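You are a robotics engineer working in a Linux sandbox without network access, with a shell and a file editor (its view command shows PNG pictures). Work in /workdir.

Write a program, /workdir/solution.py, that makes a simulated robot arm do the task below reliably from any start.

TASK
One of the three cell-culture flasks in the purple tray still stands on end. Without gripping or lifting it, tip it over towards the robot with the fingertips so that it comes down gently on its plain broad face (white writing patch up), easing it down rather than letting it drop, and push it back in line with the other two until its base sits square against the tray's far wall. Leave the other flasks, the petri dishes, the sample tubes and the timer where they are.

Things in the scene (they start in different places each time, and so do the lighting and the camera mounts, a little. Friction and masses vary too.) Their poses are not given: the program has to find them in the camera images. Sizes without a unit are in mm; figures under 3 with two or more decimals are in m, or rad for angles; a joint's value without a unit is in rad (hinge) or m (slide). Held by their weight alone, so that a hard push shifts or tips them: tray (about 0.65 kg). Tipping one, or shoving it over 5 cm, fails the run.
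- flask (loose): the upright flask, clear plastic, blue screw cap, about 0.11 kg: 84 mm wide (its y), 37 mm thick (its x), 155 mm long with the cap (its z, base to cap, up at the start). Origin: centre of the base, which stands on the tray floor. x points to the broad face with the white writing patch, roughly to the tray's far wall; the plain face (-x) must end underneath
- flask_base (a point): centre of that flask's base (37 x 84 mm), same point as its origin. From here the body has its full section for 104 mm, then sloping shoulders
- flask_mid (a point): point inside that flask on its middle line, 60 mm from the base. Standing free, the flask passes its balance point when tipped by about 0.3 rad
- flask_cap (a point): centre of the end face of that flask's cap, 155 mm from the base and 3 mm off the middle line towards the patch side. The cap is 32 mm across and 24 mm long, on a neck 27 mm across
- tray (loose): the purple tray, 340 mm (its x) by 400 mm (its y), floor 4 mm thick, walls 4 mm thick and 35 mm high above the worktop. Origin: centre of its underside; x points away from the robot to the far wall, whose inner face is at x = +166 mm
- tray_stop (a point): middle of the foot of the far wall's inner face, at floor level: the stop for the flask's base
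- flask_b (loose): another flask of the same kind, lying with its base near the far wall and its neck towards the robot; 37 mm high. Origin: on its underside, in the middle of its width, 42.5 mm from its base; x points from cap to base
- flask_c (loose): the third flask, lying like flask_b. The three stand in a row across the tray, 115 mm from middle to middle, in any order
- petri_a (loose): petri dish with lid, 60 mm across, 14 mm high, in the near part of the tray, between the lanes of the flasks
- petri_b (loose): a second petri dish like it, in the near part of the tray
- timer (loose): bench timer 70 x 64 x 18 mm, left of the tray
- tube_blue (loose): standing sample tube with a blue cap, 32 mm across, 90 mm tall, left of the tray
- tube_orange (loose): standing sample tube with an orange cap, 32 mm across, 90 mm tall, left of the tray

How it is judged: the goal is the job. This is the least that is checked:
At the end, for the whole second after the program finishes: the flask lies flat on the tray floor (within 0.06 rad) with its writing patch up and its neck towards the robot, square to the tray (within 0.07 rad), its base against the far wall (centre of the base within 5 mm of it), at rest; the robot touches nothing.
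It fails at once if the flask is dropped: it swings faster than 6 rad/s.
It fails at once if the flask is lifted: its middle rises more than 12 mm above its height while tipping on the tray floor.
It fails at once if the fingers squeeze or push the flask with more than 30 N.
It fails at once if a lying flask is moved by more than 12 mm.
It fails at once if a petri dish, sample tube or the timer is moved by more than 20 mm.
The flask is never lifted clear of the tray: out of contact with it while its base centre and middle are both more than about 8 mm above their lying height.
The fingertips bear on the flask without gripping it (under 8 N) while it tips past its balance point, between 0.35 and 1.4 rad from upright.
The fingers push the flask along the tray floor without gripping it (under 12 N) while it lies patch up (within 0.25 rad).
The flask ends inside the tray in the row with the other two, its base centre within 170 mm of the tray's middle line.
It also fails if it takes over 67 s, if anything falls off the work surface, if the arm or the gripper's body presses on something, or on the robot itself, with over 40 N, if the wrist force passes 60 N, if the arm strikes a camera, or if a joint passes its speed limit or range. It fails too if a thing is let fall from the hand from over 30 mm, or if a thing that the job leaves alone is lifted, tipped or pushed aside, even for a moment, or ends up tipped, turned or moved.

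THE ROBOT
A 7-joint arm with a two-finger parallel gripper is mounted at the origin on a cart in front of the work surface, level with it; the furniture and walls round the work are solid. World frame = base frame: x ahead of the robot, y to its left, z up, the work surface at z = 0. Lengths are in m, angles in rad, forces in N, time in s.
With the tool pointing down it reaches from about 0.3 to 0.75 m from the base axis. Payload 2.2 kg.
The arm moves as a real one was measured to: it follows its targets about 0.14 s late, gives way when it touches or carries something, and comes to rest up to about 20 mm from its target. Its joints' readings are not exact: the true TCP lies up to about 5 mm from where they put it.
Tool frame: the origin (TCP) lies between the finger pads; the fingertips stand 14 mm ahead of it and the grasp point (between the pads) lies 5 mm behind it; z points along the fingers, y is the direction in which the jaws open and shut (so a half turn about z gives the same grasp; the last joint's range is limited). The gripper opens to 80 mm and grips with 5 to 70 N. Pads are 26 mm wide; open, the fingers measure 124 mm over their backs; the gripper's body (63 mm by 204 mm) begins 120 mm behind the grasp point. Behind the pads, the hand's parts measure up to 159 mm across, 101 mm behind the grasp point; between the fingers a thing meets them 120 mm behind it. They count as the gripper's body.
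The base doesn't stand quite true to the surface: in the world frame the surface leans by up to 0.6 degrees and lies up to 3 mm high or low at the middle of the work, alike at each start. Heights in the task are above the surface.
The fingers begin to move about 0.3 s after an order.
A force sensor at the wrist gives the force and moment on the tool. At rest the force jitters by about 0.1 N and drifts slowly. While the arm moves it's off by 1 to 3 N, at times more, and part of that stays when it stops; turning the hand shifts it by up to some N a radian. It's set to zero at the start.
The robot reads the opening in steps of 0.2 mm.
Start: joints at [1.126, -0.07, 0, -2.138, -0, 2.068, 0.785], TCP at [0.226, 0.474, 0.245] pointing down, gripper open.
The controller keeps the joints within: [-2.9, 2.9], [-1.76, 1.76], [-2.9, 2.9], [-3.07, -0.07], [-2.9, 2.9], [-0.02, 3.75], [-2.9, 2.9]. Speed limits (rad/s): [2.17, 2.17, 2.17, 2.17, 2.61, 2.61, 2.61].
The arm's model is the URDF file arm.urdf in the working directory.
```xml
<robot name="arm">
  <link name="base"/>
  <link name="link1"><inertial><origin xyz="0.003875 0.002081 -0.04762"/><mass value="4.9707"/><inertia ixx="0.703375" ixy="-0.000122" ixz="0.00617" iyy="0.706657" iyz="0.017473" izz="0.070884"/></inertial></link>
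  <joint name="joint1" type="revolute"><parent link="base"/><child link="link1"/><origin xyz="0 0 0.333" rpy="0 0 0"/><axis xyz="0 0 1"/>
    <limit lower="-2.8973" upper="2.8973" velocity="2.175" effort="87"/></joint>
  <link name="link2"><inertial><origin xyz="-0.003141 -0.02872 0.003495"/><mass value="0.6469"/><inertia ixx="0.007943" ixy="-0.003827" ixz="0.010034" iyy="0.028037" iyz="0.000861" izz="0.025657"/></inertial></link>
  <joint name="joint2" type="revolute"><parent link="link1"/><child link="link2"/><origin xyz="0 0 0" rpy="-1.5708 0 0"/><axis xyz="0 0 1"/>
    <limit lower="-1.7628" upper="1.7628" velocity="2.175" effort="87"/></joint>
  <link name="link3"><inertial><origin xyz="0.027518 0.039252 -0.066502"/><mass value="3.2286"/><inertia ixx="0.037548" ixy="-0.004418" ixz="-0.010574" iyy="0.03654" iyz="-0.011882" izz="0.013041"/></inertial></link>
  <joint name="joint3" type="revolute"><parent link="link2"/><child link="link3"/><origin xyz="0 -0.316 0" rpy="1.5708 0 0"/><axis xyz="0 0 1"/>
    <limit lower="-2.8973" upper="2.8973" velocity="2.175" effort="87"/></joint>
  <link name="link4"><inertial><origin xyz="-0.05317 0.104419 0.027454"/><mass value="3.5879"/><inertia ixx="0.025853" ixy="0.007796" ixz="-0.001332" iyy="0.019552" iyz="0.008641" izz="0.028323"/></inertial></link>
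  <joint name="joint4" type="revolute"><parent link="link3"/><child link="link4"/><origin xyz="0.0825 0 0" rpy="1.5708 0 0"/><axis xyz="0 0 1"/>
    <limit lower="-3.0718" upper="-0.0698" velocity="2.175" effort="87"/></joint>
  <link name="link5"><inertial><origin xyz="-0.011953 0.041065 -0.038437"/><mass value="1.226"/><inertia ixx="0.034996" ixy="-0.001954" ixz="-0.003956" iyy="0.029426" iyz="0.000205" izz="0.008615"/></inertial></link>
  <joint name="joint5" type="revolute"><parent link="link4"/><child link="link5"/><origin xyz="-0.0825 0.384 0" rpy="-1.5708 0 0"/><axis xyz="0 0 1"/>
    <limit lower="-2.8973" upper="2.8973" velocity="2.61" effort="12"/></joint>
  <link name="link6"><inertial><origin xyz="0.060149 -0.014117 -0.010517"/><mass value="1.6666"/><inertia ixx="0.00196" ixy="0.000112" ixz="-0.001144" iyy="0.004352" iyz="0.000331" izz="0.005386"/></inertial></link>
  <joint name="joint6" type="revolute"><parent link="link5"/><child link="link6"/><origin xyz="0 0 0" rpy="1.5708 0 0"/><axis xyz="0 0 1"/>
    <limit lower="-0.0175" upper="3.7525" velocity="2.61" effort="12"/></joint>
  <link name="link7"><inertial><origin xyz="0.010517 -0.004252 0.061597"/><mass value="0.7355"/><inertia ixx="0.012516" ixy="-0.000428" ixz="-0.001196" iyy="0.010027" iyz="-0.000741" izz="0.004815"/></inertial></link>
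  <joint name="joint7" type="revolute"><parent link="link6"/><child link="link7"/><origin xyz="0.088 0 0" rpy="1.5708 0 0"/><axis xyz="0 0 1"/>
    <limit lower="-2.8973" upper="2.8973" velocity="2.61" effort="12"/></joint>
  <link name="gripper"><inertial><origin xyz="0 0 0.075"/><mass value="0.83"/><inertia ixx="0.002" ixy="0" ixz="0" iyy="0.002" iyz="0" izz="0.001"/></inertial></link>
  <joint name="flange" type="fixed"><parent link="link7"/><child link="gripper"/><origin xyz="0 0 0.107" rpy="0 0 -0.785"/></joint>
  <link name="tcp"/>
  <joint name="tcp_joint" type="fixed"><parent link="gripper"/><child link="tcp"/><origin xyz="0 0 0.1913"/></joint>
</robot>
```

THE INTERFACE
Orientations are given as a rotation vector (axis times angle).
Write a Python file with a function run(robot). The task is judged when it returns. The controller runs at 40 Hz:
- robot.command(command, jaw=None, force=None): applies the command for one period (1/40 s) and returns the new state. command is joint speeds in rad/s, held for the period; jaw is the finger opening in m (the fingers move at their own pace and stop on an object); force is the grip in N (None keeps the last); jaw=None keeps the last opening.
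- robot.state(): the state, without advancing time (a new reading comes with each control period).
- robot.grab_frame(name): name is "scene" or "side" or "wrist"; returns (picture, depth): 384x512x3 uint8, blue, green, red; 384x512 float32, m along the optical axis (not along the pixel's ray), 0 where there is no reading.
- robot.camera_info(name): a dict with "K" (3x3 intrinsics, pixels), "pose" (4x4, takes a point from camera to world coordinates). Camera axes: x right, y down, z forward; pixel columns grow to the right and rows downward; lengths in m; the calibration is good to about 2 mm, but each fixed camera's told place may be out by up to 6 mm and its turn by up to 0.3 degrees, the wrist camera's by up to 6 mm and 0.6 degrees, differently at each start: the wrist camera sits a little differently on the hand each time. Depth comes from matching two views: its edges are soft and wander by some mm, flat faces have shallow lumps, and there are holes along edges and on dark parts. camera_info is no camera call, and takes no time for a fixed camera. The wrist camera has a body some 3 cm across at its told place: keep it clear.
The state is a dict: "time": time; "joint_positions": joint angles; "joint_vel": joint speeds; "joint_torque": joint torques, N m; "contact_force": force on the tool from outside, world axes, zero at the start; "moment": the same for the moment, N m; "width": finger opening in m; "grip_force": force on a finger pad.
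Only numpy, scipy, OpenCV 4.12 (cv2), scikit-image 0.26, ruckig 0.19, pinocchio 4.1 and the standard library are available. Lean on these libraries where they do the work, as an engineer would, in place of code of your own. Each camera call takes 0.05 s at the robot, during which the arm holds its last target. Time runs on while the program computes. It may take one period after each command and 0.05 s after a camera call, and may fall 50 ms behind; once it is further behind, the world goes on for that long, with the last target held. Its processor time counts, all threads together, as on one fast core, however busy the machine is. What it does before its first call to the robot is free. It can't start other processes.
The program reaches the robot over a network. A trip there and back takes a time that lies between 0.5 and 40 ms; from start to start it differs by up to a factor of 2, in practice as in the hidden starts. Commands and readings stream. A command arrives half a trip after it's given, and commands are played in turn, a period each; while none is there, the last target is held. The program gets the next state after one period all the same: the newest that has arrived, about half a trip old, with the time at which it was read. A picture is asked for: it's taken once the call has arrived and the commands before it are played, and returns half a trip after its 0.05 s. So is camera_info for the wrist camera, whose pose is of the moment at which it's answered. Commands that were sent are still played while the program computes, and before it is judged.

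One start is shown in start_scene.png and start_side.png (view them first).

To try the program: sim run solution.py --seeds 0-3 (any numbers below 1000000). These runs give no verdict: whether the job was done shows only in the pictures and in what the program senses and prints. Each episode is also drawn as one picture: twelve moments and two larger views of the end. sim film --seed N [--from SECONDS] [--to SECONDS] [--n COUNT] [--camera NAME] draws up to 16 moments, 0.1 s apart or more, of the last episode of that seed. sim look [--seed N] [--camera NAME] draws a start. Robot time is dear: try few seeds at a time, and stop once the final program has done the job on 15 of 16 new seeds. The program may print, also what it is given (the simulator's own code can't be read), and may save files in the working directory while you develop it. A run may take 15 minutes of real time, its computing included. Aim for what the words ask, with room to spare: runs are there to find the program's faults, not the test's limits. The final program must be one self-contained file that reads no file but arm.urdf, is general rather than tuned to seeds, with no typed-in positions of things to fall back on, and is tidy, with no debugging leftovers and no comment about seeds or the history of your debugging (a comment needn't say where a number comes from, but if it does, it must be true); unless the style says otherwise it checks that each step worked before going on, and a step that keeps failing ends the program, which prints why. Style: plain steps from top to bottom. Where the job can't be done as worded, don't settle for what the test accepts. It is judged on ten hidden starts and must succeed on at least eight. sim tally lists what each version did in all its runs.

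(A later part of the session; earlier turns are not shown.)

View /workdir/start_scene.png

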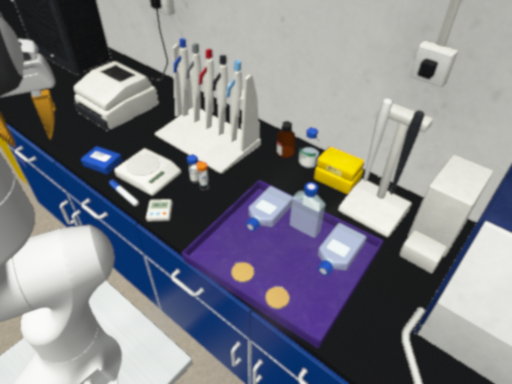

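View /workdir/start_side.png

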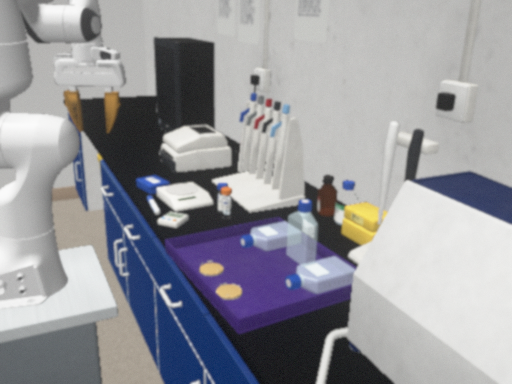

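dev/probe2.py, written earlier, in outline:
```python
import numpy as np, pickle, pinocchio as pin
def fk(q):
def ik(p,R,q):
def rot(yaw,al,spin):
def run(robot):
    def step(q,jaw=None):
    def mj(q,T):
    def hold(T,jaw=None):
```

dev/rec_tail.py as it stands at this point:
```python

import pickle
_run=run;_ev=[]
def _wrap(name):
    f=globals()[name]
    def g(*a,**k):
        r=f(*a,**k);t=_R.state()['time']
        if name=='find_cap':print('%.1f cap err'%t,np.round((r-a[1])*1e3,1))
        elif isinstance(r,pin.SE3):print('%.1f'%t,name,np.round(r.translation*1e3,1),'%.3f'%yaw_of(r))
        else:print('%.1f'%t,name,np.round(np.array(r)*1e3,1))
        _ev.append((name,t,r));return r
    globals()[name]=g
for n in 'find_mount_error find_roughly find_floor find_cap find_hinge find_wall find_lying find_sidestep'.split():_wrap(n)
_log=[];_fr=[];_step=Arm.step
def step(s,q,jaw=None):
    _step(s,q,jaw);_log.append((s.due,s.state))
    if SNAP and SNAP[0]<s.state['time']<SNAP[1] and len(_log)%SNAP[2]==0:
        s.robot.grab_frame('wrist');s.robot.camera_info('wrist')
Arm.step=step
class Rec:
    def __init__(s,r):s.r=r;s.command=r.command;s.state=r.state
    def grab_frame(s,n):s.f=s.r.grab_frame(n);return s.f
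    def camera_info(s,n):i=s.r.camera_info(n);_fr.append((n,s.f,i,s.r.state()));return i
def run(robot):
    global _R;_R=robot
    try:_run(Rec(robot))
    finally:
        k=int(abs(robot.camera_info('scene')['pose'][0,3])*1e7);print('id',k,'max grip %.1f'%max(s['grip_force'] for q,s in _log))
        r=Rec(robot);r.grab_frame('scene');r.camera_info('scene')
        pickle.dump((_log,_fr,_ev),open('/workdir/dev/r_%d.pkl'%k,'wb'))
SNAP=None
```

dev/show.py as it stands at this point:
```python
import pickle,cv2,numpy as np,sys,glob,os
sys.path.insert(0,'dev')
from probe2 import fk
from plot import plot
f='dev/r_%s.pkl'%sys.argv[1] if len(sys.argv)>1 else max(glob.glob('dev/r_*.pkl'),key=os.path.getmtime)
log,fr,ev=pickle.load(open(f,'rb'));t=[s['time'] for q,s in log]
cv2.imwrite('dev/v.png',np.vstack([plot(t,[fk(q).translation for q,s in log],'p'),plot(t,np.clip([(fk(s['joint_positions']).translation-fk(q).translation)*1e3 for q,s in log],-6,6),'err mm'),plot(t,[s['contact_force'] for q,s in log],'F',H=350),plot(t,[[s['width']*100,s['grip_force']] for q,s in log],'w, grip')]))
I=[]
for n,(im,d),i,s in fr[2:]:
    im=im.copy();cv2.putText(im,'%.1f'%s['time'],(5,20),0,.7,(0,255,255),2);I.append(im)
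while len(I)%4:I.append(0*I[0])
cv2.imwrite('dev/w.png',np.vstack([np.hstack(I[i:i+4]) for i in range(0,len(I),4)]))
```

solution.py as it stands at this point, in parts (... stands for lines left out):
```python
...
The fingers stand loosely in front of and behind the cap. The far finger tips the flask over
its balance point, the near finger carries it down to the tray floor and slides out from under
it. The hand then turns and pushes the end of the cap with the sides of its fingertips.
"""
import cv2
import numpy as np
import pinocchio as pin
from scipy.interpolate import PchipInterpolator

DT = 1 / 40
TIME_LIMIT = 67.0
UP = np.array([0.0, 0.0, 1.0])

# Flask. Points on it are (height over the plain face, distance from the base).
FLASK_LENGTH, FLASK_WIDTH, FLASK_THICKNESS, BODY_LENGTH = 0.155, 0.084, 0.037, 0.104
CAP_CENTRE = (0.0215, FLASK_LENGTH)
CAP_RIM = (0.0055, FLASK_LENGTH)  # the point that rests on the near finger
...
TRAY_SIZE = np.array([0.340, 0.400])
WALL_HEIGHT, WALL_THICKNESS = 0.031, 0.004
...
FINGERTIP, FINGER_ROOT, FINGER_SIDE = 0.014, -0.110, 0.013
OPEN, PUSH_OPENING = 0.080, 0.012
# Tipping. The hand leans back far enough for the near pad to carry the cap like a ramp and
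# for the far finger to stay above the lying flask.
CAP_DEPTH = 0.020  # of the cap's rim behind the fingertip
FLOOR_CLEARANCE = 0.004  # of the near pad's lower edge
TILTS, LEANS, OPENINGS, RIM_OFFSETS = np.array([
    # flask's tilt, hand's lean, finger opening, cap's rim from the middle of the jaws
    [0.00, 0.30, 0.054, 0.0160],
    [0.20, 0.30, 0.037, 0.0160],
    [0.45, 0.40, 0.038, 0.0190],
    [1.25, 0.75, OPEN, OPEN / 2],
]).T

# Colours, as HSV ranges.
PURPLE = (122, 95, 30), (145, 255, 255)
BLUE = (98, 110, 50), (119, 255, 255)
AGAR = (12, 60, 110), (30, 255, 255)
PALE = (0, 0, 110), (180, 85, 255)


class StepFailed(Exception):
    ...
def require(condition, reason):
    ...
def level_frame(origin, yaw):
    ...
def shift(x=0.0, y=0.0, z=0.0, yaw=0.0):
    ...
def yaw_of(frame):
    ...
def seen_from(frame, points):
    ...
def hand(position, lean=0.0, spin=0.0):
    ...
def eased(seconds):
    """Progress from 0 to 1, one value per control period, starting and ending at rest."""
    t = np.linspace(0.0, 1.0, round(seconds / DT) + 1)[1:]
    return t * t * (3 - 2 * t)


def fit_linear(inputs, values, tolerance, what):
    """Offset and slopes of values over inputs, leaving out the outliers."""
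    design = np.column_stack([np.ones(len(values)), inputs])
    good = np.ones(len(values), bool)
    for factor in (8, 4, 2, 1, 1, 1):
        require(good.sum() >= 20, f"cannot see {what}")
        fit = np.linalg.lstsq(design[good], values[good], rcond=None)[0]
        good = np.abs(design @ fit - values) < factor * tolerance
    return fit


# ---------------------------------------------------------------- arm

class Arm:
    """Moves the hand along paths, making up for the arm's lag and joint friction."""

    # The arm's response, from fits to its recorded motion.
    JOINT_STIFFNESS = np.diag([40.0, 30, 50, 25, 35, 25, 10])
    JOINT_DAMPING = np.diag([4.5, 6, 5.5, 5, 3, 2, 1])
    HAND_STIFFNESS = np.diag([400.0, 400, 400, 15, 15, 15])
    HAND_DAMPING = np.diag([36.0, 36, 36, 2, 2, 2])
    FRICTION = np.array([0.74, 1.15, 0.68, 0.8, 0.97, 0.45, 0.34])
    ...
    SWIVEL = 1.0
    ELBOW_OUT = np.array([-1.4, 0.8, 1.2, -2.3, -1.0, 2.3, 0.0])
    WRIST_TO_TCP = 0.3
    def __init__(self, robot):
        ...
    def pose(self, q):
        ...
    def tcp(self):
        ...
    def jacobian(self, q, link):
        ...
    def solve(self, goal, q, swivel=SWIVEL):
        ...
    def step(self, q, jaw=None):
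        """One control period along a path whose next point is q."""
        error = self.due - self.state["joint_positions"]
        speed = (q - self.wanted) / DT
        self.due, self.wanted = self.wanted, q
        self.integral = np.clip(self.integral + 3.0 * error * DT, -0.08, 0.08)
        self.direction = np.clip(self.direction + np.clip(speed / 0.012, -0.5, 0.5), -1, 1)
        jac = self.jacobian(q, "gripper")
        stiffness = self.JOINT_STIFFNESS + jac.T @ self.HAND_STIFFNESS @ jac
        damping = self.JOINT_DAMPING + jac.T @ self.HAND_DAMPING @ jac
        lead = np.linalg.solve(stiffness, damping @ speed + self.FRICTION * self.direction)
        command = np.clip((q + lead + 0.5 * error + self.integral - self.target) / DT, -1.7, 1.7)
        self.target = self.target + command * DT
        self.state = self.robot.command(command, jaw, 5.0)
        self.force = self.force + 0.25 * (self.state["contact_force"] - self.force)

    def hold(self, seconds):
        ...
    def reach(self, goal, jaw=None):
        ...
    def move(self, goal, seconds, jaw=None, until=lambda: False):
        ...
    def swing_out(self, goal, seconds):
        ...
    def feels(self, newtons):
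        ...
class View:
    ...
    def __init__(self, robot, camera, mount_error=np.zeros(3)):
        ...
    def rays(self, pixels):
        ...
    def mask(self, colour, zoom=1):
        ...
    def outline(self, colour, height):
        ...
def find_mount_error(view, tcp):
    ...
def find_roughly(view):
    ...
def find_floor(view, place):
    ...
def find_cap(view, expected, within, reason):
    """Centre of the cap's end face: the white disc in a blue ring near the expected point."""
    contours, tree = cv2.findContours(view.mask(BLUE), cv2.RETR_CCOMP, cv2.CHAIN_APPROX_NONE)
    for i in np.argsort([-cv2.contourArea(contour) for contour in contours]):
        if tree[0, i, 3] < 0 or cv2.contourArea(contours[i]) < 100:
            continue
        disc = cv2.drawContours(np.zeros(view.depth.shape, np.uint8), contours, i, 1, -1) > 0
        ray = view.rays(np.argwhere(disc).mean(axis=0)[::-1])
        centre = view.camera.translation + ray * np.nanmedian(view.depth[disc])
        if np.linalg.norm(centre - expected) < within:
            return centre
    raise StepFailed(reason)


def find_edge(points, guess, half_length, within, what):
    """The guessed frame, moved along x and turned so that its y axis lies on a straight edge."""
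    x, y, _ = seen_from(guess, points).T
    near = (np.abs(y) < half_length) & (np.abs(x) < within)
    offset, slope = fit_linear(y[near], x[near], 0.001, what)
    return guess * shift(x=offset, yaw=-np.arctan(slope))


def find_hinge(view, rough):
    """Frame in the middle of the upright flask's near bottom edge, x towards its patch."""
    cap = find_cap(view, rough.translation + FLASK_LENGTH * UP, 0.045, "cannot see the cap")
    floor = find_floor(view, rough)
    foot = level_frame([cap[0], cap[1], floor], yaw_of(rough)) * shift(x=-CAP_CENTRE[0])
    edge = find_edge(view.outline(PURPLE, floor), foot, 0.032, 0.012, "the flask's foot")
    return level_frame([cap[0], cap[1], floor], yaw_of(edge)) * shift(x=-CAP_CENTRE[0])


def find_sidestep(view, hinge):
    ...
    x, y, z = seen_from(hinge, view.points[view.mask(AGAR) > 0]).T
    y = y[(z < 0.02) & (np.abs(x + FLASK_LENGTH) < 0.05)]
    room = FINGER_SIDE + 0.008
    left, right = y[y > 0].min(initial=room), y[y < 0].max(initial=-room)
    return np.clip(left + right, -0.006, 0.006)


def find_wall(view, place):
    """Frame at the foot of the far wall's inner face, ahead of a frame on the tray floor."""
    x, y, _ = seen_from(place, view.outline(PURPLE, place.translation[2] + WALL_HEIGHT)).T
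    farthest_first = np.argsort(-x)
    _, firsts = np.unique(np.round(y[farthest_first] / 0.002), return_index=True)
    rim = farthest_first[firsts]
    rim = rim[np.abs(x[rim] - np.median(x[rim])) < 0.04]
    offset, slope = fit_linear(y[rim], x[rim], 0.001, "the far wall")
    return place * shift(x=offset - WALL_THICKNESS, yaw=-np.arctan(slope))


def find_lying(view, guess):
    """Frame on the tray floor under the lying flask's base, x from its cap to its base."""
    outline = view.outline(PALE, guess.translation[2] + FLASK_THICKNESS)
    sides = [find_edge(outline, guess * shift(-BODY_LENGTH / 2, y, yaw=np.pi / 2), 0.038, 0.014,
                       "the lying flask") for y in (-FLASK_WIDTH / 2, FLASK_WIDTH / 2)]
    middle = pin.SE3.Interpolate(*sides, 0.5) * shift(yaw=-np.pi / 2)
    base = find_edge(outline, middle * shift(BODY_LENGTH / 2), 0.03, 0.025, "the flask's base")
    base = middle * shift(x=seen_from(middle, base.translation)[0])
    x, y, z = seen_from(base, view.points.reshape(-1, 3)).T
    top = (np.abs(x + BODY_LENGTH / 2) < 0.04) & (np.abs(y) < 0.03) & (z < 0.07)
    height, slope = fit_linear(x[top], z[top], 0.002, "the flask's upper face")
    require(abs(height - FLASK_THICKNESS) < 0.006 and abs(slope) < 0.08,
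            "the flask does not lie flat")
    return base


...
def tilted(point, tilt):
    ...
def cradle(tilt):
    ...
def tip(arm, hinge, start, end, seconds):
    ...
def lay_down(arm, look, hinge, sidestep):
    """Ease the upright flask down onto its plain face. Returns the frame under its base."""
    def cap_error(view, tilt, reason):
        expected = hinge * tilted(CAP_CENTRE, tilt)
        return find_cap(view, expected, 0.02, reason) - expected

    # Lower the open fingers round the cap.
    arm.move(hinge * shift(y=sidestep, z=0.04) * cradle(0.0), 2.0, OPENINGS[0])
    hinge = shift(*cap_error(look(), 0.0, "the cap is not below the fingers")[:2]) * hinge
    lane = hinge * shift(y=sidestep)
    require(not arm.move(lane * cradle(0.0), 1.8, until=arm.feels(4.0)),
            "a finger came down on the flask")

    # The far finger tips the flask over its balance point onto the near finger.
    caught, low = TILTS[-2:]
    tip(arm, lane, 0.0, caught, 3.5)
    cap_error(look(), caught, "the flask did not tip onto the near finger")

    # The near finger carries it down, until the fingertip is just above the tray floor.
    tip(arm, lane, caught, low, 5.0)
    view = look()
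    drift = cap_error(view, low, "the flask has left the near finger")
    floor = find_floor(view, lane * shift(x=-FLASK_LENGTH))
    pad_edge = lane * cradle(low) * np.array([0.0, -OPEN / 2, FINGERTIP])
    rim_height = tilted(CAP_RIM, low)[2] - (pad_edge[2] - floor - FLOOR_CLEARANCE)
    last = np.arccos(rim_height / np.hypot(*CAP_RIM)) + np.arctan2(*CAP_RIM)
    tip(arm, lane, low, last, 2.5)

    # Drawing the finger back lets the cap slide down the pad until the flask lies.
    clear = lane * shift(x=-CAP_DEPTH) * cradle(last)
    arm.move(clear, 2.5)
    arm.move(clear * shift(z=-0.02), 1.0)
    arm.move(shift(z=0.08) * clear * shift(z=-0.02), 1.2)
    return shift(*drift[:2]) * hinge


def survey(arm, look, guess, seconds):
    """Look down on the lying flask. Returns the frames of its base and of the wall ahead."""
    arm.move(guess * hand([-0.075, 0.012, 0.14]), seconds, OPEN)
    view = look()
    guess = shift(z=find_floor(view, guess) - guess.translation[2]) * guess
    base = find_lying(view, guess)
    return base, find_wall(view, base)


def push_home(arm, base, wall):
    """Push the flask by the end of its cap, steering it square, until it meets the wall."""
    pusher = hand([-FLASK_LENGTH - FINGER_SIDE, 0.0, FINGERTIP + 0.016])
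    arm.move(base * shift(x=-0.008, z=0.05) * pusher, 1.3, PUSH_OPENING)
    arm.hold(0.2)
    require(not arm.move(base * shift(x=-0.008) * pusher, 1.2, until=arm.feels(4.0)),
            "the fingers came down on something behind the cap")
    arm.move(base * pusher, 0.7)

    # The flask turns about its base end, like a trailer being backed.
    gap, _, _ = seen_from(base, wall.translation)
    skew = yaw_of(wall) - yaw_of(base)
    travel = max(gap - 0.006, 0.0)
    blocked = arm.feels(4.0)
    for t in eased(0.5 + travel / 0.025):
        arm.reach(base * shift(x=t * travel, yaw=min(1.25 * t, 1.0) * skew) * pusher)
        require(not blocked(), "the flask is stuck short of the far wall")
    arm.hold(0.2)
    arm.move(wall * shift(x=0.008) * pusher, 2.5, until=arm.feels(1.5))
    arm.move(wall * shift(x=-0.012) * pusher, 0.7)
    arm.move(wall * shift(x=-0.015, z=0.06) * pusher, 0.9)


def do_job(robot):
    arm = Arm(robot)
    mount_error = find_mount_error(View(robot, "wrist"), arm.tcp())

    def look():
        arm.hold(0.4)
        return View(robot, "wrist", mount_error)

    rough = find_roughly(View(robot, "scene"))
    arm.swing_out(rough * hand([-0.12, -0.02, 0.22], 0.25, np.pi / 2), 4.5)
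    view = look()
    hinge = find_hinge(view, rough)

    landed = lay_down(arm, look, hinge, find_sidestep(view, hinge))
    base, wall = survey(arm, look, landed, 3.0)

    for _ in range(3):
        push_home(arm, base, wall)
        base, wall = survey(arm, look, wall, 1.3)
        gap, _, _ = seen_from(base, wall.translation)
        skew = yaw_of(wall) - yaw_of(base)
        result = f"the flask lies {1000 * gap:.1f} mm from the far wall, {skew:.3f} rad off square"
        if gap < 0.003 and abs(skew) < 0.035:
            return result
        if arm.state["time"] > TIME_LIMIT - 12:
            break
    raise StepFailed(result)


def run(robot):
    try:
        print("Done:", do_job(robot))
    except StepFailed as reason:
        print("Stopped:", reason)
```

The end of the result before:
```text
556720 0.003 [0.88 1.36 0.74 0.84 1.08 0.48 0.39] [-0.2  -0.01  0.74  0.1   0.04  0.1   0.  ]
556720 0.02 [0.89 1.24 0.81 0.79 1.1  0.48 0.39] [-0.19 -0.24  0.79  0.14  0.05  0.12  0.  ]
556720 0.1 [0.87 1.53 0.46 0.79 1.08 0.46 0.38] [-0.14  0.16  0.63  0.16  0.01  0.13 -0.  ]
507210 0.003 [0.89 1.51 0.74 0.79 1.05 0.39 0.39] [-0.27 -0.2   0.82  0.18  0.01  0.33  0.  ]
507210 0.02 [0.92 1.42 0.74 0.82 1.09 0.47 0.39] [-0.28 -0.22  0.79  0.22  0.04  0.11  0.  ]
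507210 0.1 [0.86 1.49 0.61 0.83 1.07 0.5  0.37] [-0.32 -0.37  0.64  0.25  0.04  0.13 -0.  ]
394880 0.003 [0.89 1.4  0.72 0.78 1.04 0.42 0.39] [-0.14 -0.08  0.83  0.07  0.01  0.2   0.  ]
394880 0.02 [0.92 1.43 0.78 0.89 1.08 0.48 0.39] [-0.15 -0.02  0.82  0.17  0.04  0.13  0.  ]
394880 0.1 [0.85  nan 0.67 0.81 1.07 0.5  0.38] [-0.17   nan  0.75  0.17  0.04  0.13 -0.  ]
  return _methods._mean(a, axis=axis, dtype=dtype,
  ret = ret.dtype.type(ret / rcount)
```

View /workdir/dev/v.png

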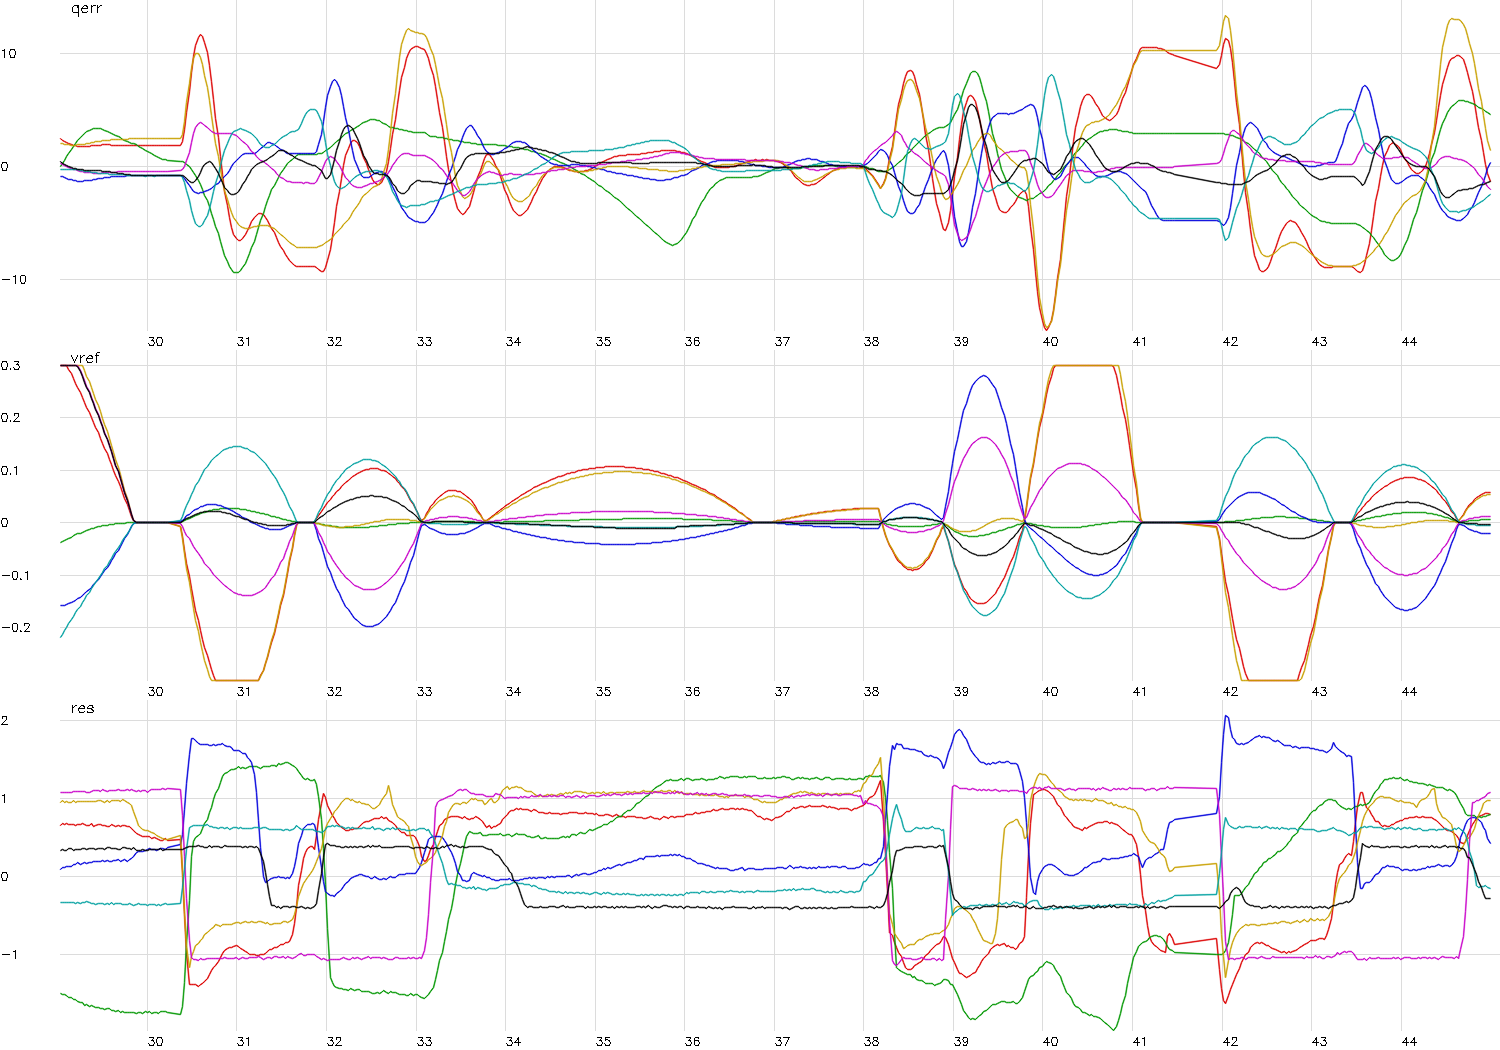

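```bash
cd /workdir; python3 - <<'E'
s=open('solution.py').read()
def rep(a,b):
    global s
    assert s.count(a)==1,a
    s=s.replace(a,b)
def between(a,b,new):
    global s
    s=s[:s.index(a)]+new+s[s.index(b):]
rep('import PchipInterpolator\n','import PchipInterpolator\nfrom skimage.measure import LineModelND, ransac\n')
rep('return t * t * (3 - 2 * t)','return t ** 3 * (10 - 15 * t + 6 * t * t)')
rep('[0.74, 1.15, 0.68, 0.8, 0.97, 0.45, 0.34]','[0.85, 1.33, 0.71, 0.79, 1.03, 0.45, 0.37]')
rep('''        self.due, self.wanted = self.wanted, q
''','''        acceleration = np.clip((q - 2 * self.wanted + self.due) / DT ** 2, -2, 2)
        self.due, self.wanted = self.wanted, q
''')
rep('''        lead = np.linalg.solve(stiffness, damping @ speed + self.FRICTION * self.direction)
''','''        inertia = pin.crba(self.model, self.data, q)
        torque = inertia @ acceleration + damping @ speed + self.FRICTION * self.direction
        lead = np.linalg.solve(stiffness, torque)
''')
rep('''    return fit

''','''    return fit


def fit_edge(points, what):
    """Move along x and turn that put a frame's y axis on the line most of the points lie on."""
    require(len(points) >= 20, f"cannot see {what}")
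    _, good = ransac(points[:, :2], LineModelND, 2, 0.0008, max_trials=60, rng=0)
    slope, offset = np.polyfit(points[good, 1], points[good, 0], 1)
    return shift(x=offset, yaw=-np.arctan(slope))

''')
rep('''    x, y, _ = seen_from(guess, points).T
    near = (np.abs(y) < half_length) & (np.abs(x) < within)
    offset, slope = fit_linear(y[near], x[near], 0.001, what)
    return guess * shift(x=offset, yaw=-np.arctan(slope))
''','''    points = seen_from(guess, points)
    near = np.all(np.abs(points[:, :2]) < (within, half_length), axis=1)
    return guess * fit_edge(points[near], what)
''')
between('def find_wall','def find_lying','''def find_wall(view, place):
    """Frame at the foot of the far wall's inner face, ahead of a frame on the tray floor."""
    outline = seen_from(place, view.outline(PURPLE, place.translation[2] + WALL_HEIGHT))
    outline = outline[np.argsort(-outline[:, 0])]
    _, farthest = np.unique(np.round(outline[:, 1] / 0.002), return_index=True)
    rim = outline[farthest]
    rim = rim[rim[:, 0] > np.percentile(rim[:, 0], 90) - 0.04]
    return place * fit_edge(rim, "the far wall") * shift(x=-WALL_THICKNESS)


''')
rep('''    middle = pin.SE3.Interpolate(*sides''','''    width = np.linalg.norm(sides[0].translation - sides[1].translation)
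    require(abs(width - FLASK_WIDTH) < 0.008, "the lying flask's outline is not clear")
    middle = pin.SE3.Interpolate(*sides''')
rep('[-0.075, 0.012, 0.14]','[-0.08, 0.0, 0.14]')
between('def push_home','def do_job','''def misfit(base, wall):
    """How far the lying flask has yet to move, and to turn, to sit square against the wall."""
    return seen_from(base, wall.translation)[0], yaw_of(wall) - yaw_of(base)


def push_home(arm, base, wall):
    """Push the flask by the end of its cap, steering it square, until it meets the wall."""
    pusher = hand([-FLASK_LENGTH - FINGER_SIDE, 0.0, FINGERTIP + PUSH_HEIGHT])
    gap, skew = misfit(base, wall)

    # Lower the fingertips behind the cap.
    arm.move(base * shift(x=-STANDOFF, z=0.04) * pusher, 1.6, PUSH_OPENING)
    arm.hold(0.2)
    require(not arm.move(base * shift(x=-STANDOFF) * pusher, 1.2, until=arm.feels(5.0)),
            "the fingers came down on something behind the cap")

    # Push it nearly to the wall. It turns about its base end, like a trailer being backed.
    travel = max(gap, 0.0)
    blocked = arm.feels(5.0)
    for x in eased(0.1 + travel / 0.016) * travel - STANDOFF:
        turned = np.sign(skew) * np.clip(x / TURN_RADIUS, 0.0, abs(skew))
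        flask = base * shift(x=x, yaw=turned)
        arm.reach(flask * pusher)
        require(not blocked(), "the flask is stuck short of the far wall")

    # Creep on until the wall is felt.
    arm.hold(0.3)
    arm.move(flask * shift(x=STANDOFF + 0.005) * pusher, 2.8, until=arm.feels(1.5))
    flask = arm.pose(arm.wanted) * pusher.inverse()

    # Swing out any skew that is left, about the corner that touches the wall.
    if abs(skew - turned) > 0.01:
        corner = shift(y=np.sign(skew) * FLASK_WIDTH / 2)
        flask = flask * corner * shift(yaw=skew - turned) * corner.inverse()
        arm.move(flask * pusher, 1.2, until=arm.feels(2.5))

    arm.move(flask * shift(x=-STANDOFF) * pusher, 0.8)
    arm.move(flask * shift(x=-STANDOFF, z=0.04) * pusher, 1.0)


''')
rep('''        base, wall = survey(arm, look, wall, 1.3)
        gap, _, _ = seen_from(base, wall.translation)
        skew = yaw_of(wall) - yaw_of(base)
''','''        base, wall = survey(arm, look, wall, 1.5)
        gap, skew = misfit(base, wall)
''')
rep('gap < 0.003 and abs(skew) < 0.035','gap < 0.0025 and abs(skew) < 0.03')
rep('TIME_LIMIT - 12','TIME_LIMIT - 14')
rep('''# Colours, as''','''# Pushing.
PUSH_HEIGHT = 0.016  # of the fingertips: above the dishes, below the middle of the cap
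STANDOFF = 0.008
TURN_RADIUS = 0.4

# Colours, as''')
rep('np.pi / 2), 4.5)','np.pi / 2), 5.0)');rep('until=arm.feels(4.0)','until=arm.feels(5.0)')
rep('caught, 3.5)','caught, 4.0)');rep('low, 5.0)','low, 5.5)');rep('clear, 2.5)','clear, 3.0)')
open('solution.py','w').write(s)
t=open('dev/rec_tail.py').read()
t=t.replace("class Rec:","""_g=[]
def feels(s,n):
    b=s.force;rec=[n,0];_g.append(rec)
    def f():
        d=float(np.linalg.norm(s.force-b));rec[1]=round(max(rec[1],d),1);return d>n
    return f
Arm.feels=feels
class Rec:""").replace("        r=Rec(robot)","        print('guards',_g)\n        r=Rec(robot)")
open('dev/rec_tail.py','w').write(t)
E
python3 - <<'E'
exec(open('dev/off.py').read())
import time
from probe2 import M,D
H=pin.crba(M,D,np.ones(7));print(abs(H-H.T).max())
for k in (507210,394880):
    log,fr,ev=load(k);g=[e[2] for e in ev if e[0] in('find_hinge','find_wall')]
    for f,guess in zip(fr[6:-1],g):
        t=time.time();v=View(Fake(f),'wrist',ev[0][2]);b=find_lying(v,guess);print(k,np.array(misfit(b,find_wall(v,b))),time.time()-t)
E
cat > dev/inject.py <<'E'
_ph=push_home;_n=[]
def push_home(arm,base,wall):
    _ph(arm,base,wall if _n else wall*shift(yaw=.07*np.sign(base.translation[1]+.1)));_n.append(1)
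E
cat solution.py dev/rec_tail.py dev/inject.py > dev/rec_inj.py; sim run dev/rec_inj.py --seeds 1,4;python3 dev/show.py
```

View /workdir/dev/v.png

View /workdir/dev/w.png

```text
0.0
507210 [0.0687 0.0241] 10.020560264587402
507210 [ 0.0004 -0.0008] 0.24603748321533203
394880 [0.0687 0.0059] 5.0978944301605225
394880 [-0.0006 -0.019 ] 0.10361385345458984
394880 [0.0012 0.0345] 0.3569478988647461
394880 [0.003 0.076] 0.08968901634216309
seed 1: ran (55.88 s, 1.12 s of it while the program computed)
  peaks (forces smoothed over 0.04 s; joint_speed as a share of its limit): {'wrist_N': 4.48, 'joint_speed': 0.55}
  printed:
    0.6 find_mount_error [-3.2  3.1 -0.5]
    0.7 find_roughly [622.2 -50.8   0. ] 0.158
    6.2 cap err [5.1 6.7 5.1]
    6.2 find_floor 4.9
    6.2 find_hinge [606.1 -47.6   4.9] 0.167
    6.2 find_sidestep 0.0
    8.7 cap err [ 0.4 -0.7  0.8]
    14.9 cap err [-1.3  1.1  0.5]
    20.9 cap err [-2.6  1.7  0.2]
    20.9 find_floor 5.1
    32.0 find_floor 5.2
    32.0 find_lying [609.  -48.8   5.2] 0.171
    32.1 find_wall [676.6 -37.1   5.2] 0.177
    44.9 find_floor 5.3
    44.9 find_lying [674.3 -36.4   5.3] 0.276
    44.9 find_wall [676.4 -35.3   5.3] 0.172
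    54.4 find_floor 5.4
    54.4 find_lying [677.1 -36.    5.4] 0.188
    54.4 find_wall [676.6 -36.1   5.4] 0.173
    Done: the flask lies -0.5 mm from the far wall, -0.015 rad off square
    id 394880 max grip 2.0
    guards [[5.0, 0.3], [8.0, 0.6], [8.0, 2.3], [8.0, 0.5], [5.0, 0.5], [5.0, 1.1], [1.5, 1.6], [5.0, 0.6], [5.0, 0.3], [1.5, 1.6], [2.5, 2.5]]
seed 4: ran (55.63 s, 0.87 s of it while the program computed)
  peaks (forces smoothed over 0.04 s; joint_speed as a share of its limit): {'wrist_N': 4.04, 'joint_speed': 0.56}
  printed:
    0.1 find_mount_error [ 0.9 -1.8  3.8]
    0.2 find_roughly [ 630.7 -149.7    0. ] -0.155
    5.7 cap err [14.1  7.2  5.1]
    5.7 find_floor 5.1
    5.8 find_hinge [ 623.6 -139.     5.1] -0.164
    5.8 find_sidestep -2.2
    8.3 cap err [ 0.2 -1.3  0.4]
    14.8 cap err [-0.7  1.8  0.3]
    20.7 cap err [-1.9  2.9  0.4]
    20.8 find_floor 5.0
    31.9 find_floor 5.2
    31.9 find_lying [ 625.5 -140.6    5.2] -0.163
    31.9 find_wall [ 690.2 -151.4    5.2] -0.134
    44.6 find_floor 5.5
    44.7 find_lying [ 688.2 -150.7    5.5] -0.195
    44.7 find_wall [ 690.6 -151.4    5.5] -0.134
    54.2 find_floor 5.3
    54.2 find_lying [ 690.2 -150.7    5.3] -0.139
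    54.2 find_wall [ 690.8 -150.8    5.3] -0.135
    Done: the flask lies 0.6 mm from the far wall, 0.004 rad off square
    id 447023 max grip 1.8
    guards [[5.0, 0.7], [8.0, 0.5], [8.0, 1.4], [8.0, 0.6], [5.0, 0.5], [5.0, 1.5], [1.5, 1.7], [5.0, 0.6], [5.0, 0.5], [1.5, 1.6], [2.5, 2.5]]
seed 1 drawn, picture: /workdir/pics/film_31_1.png
seed 4 drawn, picture: /workdir/pics/film_31_4.png
2 run
```

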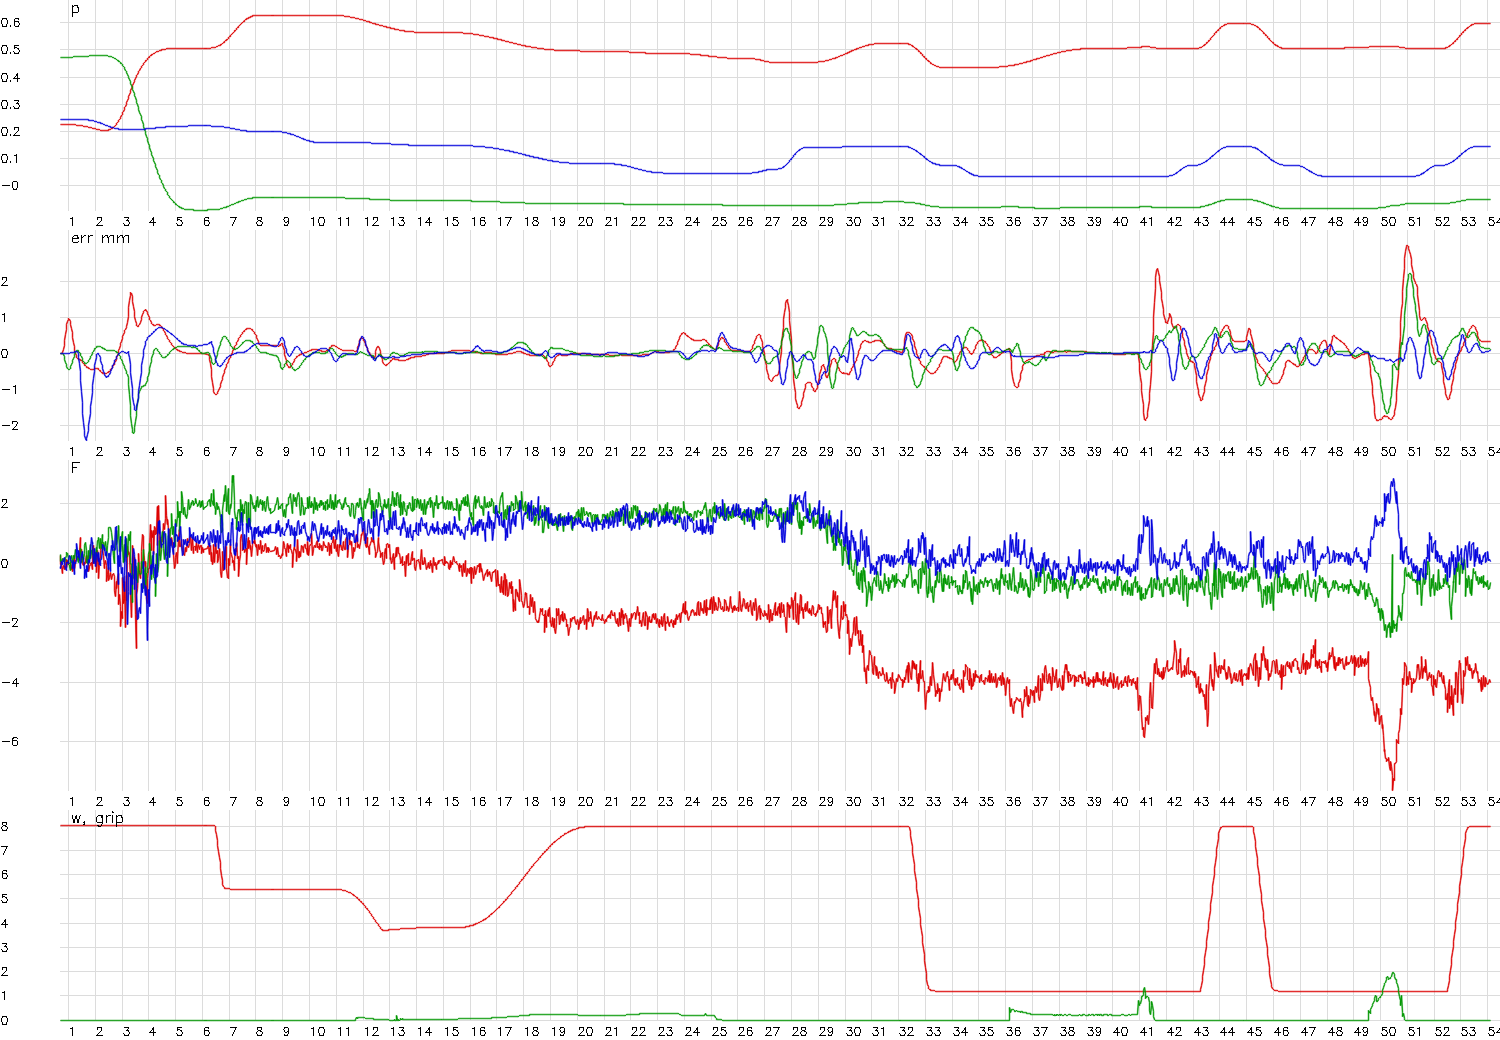

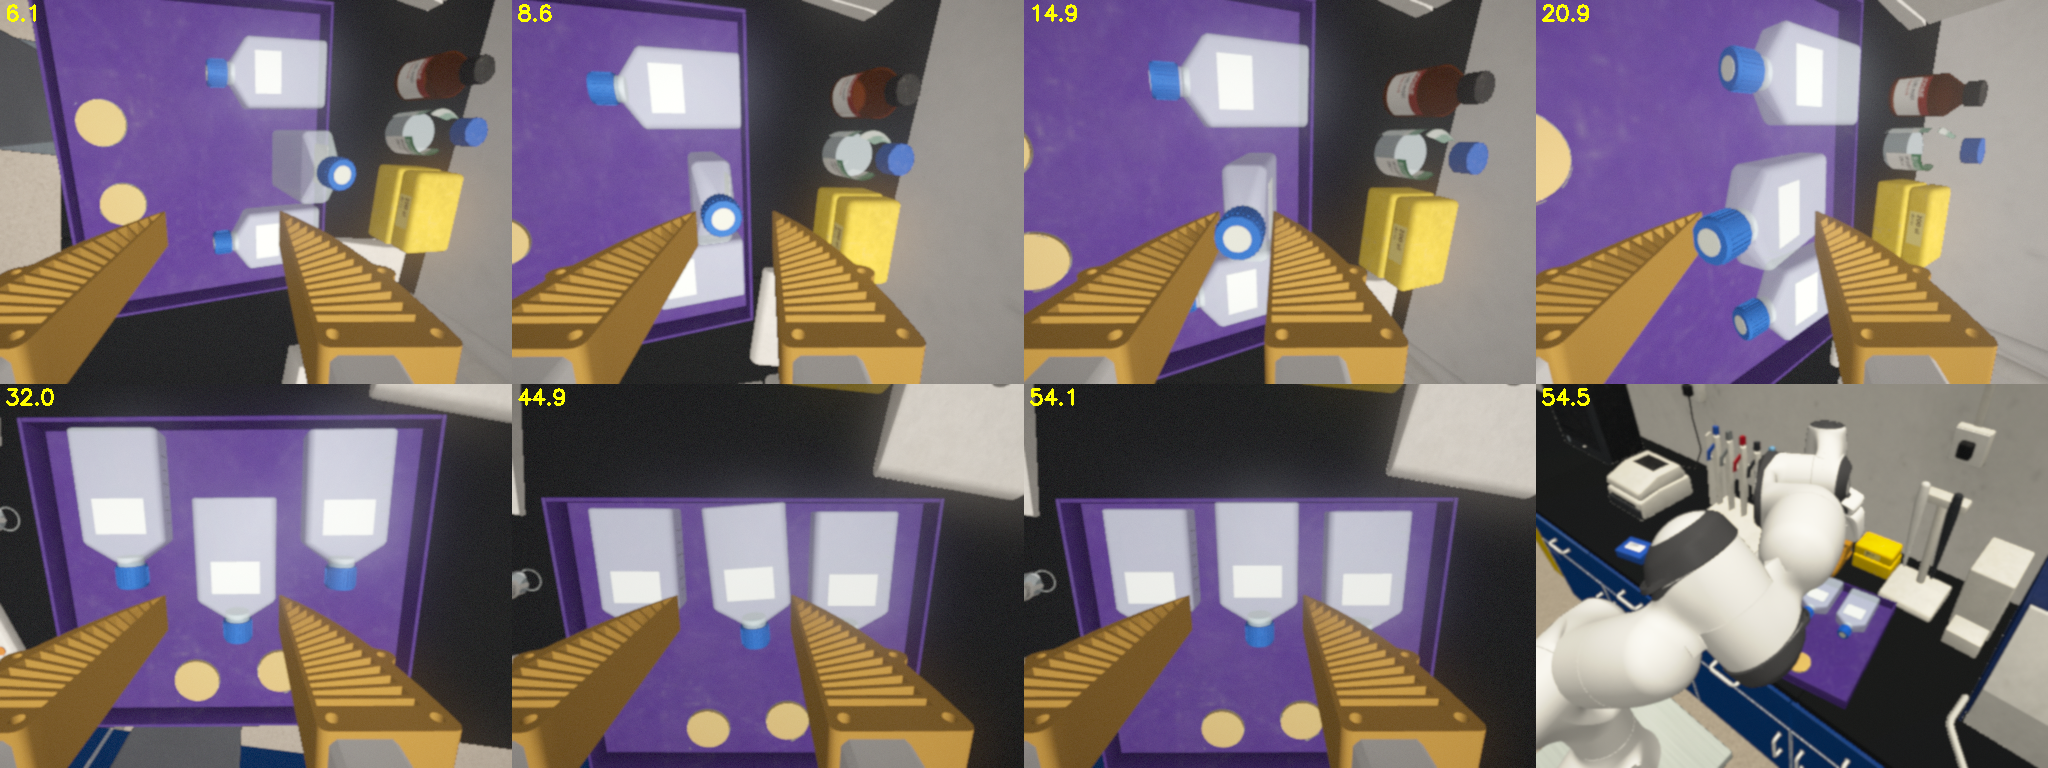

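```bash
cd /workdir; python3 - <<'E'
s=open('solution.py').read()
def rep(a,b):
    global s
    assert s.count(a)==1,a
    s=s.replace(a,b)
def between(a,b,new):
    global s
    s=s[:s.index(a)]+new+s[s.index(b):]
between('    contours, tree =','        ray = view.rays','''    blobs, _ = cv2.findContours(view.mask(BLUE), cv2.RETR_EXTERNAL, cv2.CHAIN_APPROX_SIMPLE)
    pale = view.mask(PALE)
    for hull in map(cv2.convexHull, blobs):
        if cv2.contourArea(hull) < 400:
            continue
        inside = cv2.fillConvexPoly(np.zeros_like(pale), hull, 255)
        disc = cv2.morphologyEx(inside & pale, cv2.MORPH_OPEN, np.ones((5, 5))) > 0
        if disc.sum() < 100:
            continue
''')
rep('flask = arm.pose(arm.wanted) * pusher.inverse()','flask = arm.tcp() * pusher.inverse()')
rep('''def run(robot):
''','''def run(robot):
    cv2.setNumThreads(1)
''')
open('solution.py','w').write(s)
E
cat > dev/stat.py <<'E'
exec(open('dev/off.py').read())
import glob,os
np.set_printoptions(precision=2)
for f in sorted(glob.glob('dev/r_*.pkl'),key=os.path.getmtime)[-int(sys.argv[1]):]:
    log,fr,ev=pickle.load(open(f,'rb'));t=np.array([s['time'] for q,s in log]);g=np.array([s['grip_force'] for q,s in log]);Q=np.array([q for q,s in log])
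    fl=[e[2] for e in ev if e[0]=='find_floor'][1];h=[e[2] for e in ev if e[0]=='find_hinge'][0]
    c=np.nonzero((g>0.001)&(t<30))[0];i=c[-1];free=[j for j in range(c[0],i) if g[j]<.001]
    mv=np.abs(np.diff(Q,axis=0)).max(1)>1e-3
    print(f,'contact %.1f-%.1f'%(t[c[0]],t[i]),'free',len(free),t[free][[0,-1]],'max %.2f'%g[t<30].max(),'end',g[i-9:i+2],'edge',(seen_from(h,fk(log[i][1]['joint_positions'])*np.array([0,-.04,.014])))*1e3,'stall %.3f'%np.diff(t)[mv].max())
E
cat solution.py dev/rec_tail.py > dev/rec.py; sim run dev/rec.py --seeds 5,7,9,10 | grep -v -e floor -e rough; OPENBLAS_NUM_THREADS=1 python3 dev/stat.py 6
```

```text
seed 5: ran (46.57 s, 0.56 s of it while the program computed)
  peaks (forces smoothed over 0.04 s; joint_speed as a share of its limit): {'wrist_N': 2.59, 'joint_speed': 0.54}
  printed:
    0.1 find_mount_error [ 2.2 -4.2  0.9]
    5.5 cap err [11.9  9.   5.3]
    5.6 find_hinge [622.3  29.    4.8] -0.112
    5.6 find_sidestep 0.0
    8.2 cap err [ 0.1 -0.1  0.5]
    14.4 cap err [-0.8  0.7  0.4]
    20.4 cap err [-2.   1.5  0.6]
    31.9 find_lying [624.2  27.    4.9] -0.114
    31.9 find_wall [696.6  18.5   4.9] -0.070
    45.2 find_lying [696.3  18.2   5.1] -0.073
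    45.2 find_wall [697.1  18.1   5.1] -0.070
    Done: the flask lies 0.8 mm from the far wall, 0.003 rad off square
    id 506489 max grip 1.3
    guards [[5.0, 0.5], [8.0, 1.0], [8.0, 2.2], [8.0, 0.6], [5.0, 0.8], [5.0, 1.0], [1.5, 1.7]]
seed 7: ran (46.41 s, 0.45 s of it while the program computed)
  peaks (forces smoothed over 0.04 s; joint_speed as a share of its limit): {'wrist_N': 2.26, 'joint_speed': 0.57}
  printed:
    0.1 find_mount_error [-0.9  1.1 -2. ]
    5.5 cap err [10.8  8.3  5.8]
    5.6 find_hinge [ 599.4 -195.3    6. ] -0.047
    5.6 find_sidestep 0.0
    8.1 cap err [ 0.5 -1.  -0.1]
    14.3 cap err [-0.5  1.9 -0.3]
    20.3 cap err [-1.7  3.   0.3]
    31.7 find_lying [ 601.  -196.8    5.2] -0.041
    31.7 find_wall [ 670.1 -199.5    5.2] -0.080
    45.0 find_lying [ 670.5 -199.2    5.5] -0.076
    45.0 find_wall [ 671.  -199.2    5.5] -0.082
    Done: the flask lies 0.6 mm from the far wall, -0.006 rad off square
    id 688767 max grip 1.2
    guards [[5.0, 0.6], [8.0, 0.5], [8.0, 1.4], [8.0, 0.3], [5.0, 0.8], [5.0, 1.5], [1.5, 1.6]]
seed 9: ran (46.15 s, 0.76 s of it while the program computed)
  peaks (forces smoothed over 0.04 s; joint_speed as a share of its limit): {'wrist_N': 2.6, 'joint_speed': 0.56}
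  printed:
    0.1 find_mount_error [ 3.2  1.1 -2. ]
    5.6 cap err [13.5  4.7  5.7]
    5.7 find_hinge [ 623.1 -141.9    5.5] 0.153
    5.7 find_sidestep 2.3
    8.2 cap err [ 0.4 -0.9 -0.1]
    14.5 cap err [-0.8  0.5 -0.2]
    20.5 cap err [-2.1  1.1  0. ]
    32.0 find_lying [ 626.8 -144.6    5.7] 0.159
    32.0 find_wall [ 690.2 -134.3    5.7] 0.112
    44.7 find_lying [ 690.8 -134.7    5.9] 0.116
    44.7 find_wall [ 690.5 -134.7    5.9] 0.111
    Done: the flask lies -0.3 mm from the far wall, -0.006 rad off square
    id 585133 max grip 1.3
    guards [[5.0, 0.4], [8.0, 0.6], [8.0, 1.7], [8.0, 0.5], [5.0, 0.5], [5.0, 1.6], [1.5, 1.6]]
seed 10: ran (46.93 s, 1.12 s of it while the program computed)
  peaks (forces smoothed over 0.04 s; joint_speed as a share of its limit): {'wrist_N': 2.55, 'joint_speed': 0.55}
  printed:
    0.1 find_mount_error [-2.8  3.1  3.6]
    5.6 cap err [11.3  8.7  4.9]
    5.6 find_hinge [636.1 -61.8   4.9] -0.076
    5.6 find_sidestep 0.0
    8.1 cap err [ 0.3 -1.   0.9]
    14.3 cap err [-1.2  1.4  0.5]
    20.3 cap err [-2.4  2.1  0.5]
    31.8 find_lying [638.5 -63.    5.6] -0.071
    31.8 find_wall [706.6 -67.7   5.6] -0.113
    45.5 find_lying [707.1 -67.9   5.9] -0.110
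    45.5 find_wall [707.4 -67.9   5.9] -0.112
    Done: the flask lies 0.4 mm from the far wall, -0.002 rad off square
    id 688417 max grip 1.3
    guards [[5.0, 0.5], [8.0, 0.6], [8.0, 0.9], [8.0, 0.4], [5.0, 0.7], [5.0, 1.5], [1.5, 1.5]]
seed 5 drawn, picture: /workdir/pics/film_35_5.png
seed 7 drawn, picture: /workdir/pics/film_35_7.png
seed 9 drawn, picture: /workdir/pics/film_35_9.png
seed 10 drawn, picture: /workdir/pics/film_35_10.png
4 run
dev/r_447023.pkl contact 11.4-25.3 free 18 [12.57 13.05] max 0.33 end [0.2  0.14 0.08 0.05 0.04 0.03 0.02 0.01 0.01 0.   0.  ] edge [-155.     -3.43    4.42] stall 0.025
dev/r_394880.pkl contact 11.7-25.3 free 15 [12.93 13.36] max 0.28 end [0.19 0.19 0.1  0.06 0.04 0.02 0.02 0.01 0.01 0.   0.  ] edge [-154.62   -0.67    4.79] stall 0.025
dev/r_506489.pkl contact 11.2-24.9 free 15 [12.45 12.88] max 0.39 end [0.17 0.17 0.1  0.06 0.04 0.03 0.02 0.01 0.01 0.   0.  ] edge [-154.82   -0.03    4.2 ] stall 0.025
dev/r_688767.pkl contact 11.1-24.8 free 14 [12.35 12.75] max 0.33 end [0.14 0.08 0.06 0.04 0.03 0.02 0.02 0.01 0.   0.   0.  ] edge [-154.84   -0.92    4.09] stall 0.025
dev/r_688417.pkl contact 11.1-24.8 free 16 [12.32 12.78] max 0.30 end [0.17 0.14 0.08 0.05 0.03 0.02 0.02 0.01 0.   0.   0.  ] edge [-154.85   -0.98    4.61] stall 0.025
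dev/r_585133.pkl contact 11.3-25.0 free 15 [12.47 12.87] max 0.35 end [0.15 0.09 0.06 0.05 0.04 0.03 0.02 0.01 0.01 0.   0.  ] edge [-154.9     1.38    4.4 ] stall 0.025
```

```bash
cd /workdir; python3 - <<'E'
s=open('solution.py').read()
def rep(a,b):
    global s
    assert s.count(a)==1,a
    s=s.replace(a,b)
rep('''    [0.20, 0.30, 0.037, 0.0160],
    [0.45, 0.40, 0.038, 0.0190],
''','''    [0.25, 0.30, 0.035, 0.0160],
    [0.32, 0.32, 0.035, 0.0160],
    [0.50, 0.42, 0.040, 0.0200],
''')
rep('''    caught, low = TILTS[-2:]
    tip(arm, lane, 0.0, caught, 4.0)
''','''    balanced, caught, low = TILTS[-3:]
    tip(arm, lane, 0.0, balanced, 3.2)
    tip(arm, lane, balanced, caught, 2.0)
''')
open('solution.py','w').write(s)
t=open('dev/stat.py').read()
t+='''    T=seen_from(h,fk(log[free[-1]][1]['joint_positions'])*np.array([0,-log[free[-1]][1]['width']/2,-.006]));print('   caught at %.3f'%(np.arctan2(-T[0],T[2])+np.arctan2(*CAP_RIM)),'peak %.2f'%g[free[0]:free[-1]+20].max())
'''
open('dev/stat.py','w').write(t)
E
cat solution.py dev/rec_tail.py > dev/rec.py; sim run dev/rec.py --seeds 8,11 | grep -v -e floor -e rough; OPENBLAS_NUM_THREADS=1 python3 dev/stat.py 2; sim film --seed 11 --from 9 --to 29 --n 16 --camera side
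```

```text
seed 8: stopped at 30.01 s: the arm or the gripper's body pressed on something with over 40 N (30.01 s, 0.88 s of it while the program computed)
  peaks (forces smoothed over 0.04 s; joint_speed as a share of its limit): {'wrist_N': 3.16, 'joint_speed': 0.54}
  printed:
    0.3 find_mount_error [-1.4  2.4 -1.4]
    6.2 cap err [ 3.2 14.1  5.9]
    6.2 find_hinge [587.3  66.7   5.3] 0.100
    6.2 find_sidestep 0.0
    8.7 cap err [ 0.1 -0.1 -0. ]
    16.2 cap err [-0.8  0.6  0. ]
    22.3 cap err [-2.4  1.1  0.8]
seed 11: ran (48.05 s, 1.33 s of it while the program computed)
  peaks (forces smoothed over 0.04 s; joint_speed as a share of its limit): {'wrist_N': 2.25, 'joint_speed': 0.58}
  printed:
    0.7 find_mount_error [2.2 4.7 2.5]
    6.4 cap err [20.6  7.1  6.1]
    6.5 find_hinge [ 582.1 -257.4    5.5] -0.193
    6.5 find_sidestep 0.0
    8.9 cap err [ 0.2 -0.5 -0.3]
    16.5 cap err [-0.   1.3 -0. ]
    22.5 cap err [-1.6  2.4  0.7]
    33.8 find_lying [ 582.9 -260.5    4.4] -0.192
    33.8 find_wall [ 646.3 -272.9    4.4] -0.157
    46.6 find_lying [ 646.7 -272.8    4.5] -0.156
    46.6 find_wall [ 646.9 -272.8    4.5] -0.159
    Done: the flask lies 0.2 mm from the far wall, -0.003 rad off square
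    id 682659 max grip 1.1
    guards [[5.0, 0.5], [8.0, 0.6], [8.0, 0.7], [8.0, 2.2], [8.0, 0.5], [5.0, 0.6], [5.0, 1.6], [1.5, 1.5]]
seed 8 drawn, picture: /workdir/pics/film_37_8.png
seed 11 drawn, picture: /workdir/pics/film_37_11.png
2 run
dev/r_585133.pkl contact 11.3-25.0 free 15 [12.47 12.87] max 0.35 end [0.15 0.09 0.06 0.05 0.04 0.03 0.02 0.01 0.01 0.   0.  ] edge [-154.9     1.38    4.4 ] stall 0.025
   caught at 0.389 peak 0.16
dev/r_682659.pkl contact 12.0-27.1 free 30 [13.38 14.25] max 0.34 end [0.13 0.08 0.05 0.04 0.03 0.02 0.02 0.01 0.   0.   0.  ] edge [-155.45   -0.41    3.73] stall 0.025
   caught at 0.330 peak 0.23
picture: /workdir/pics/part_0_11.png
```

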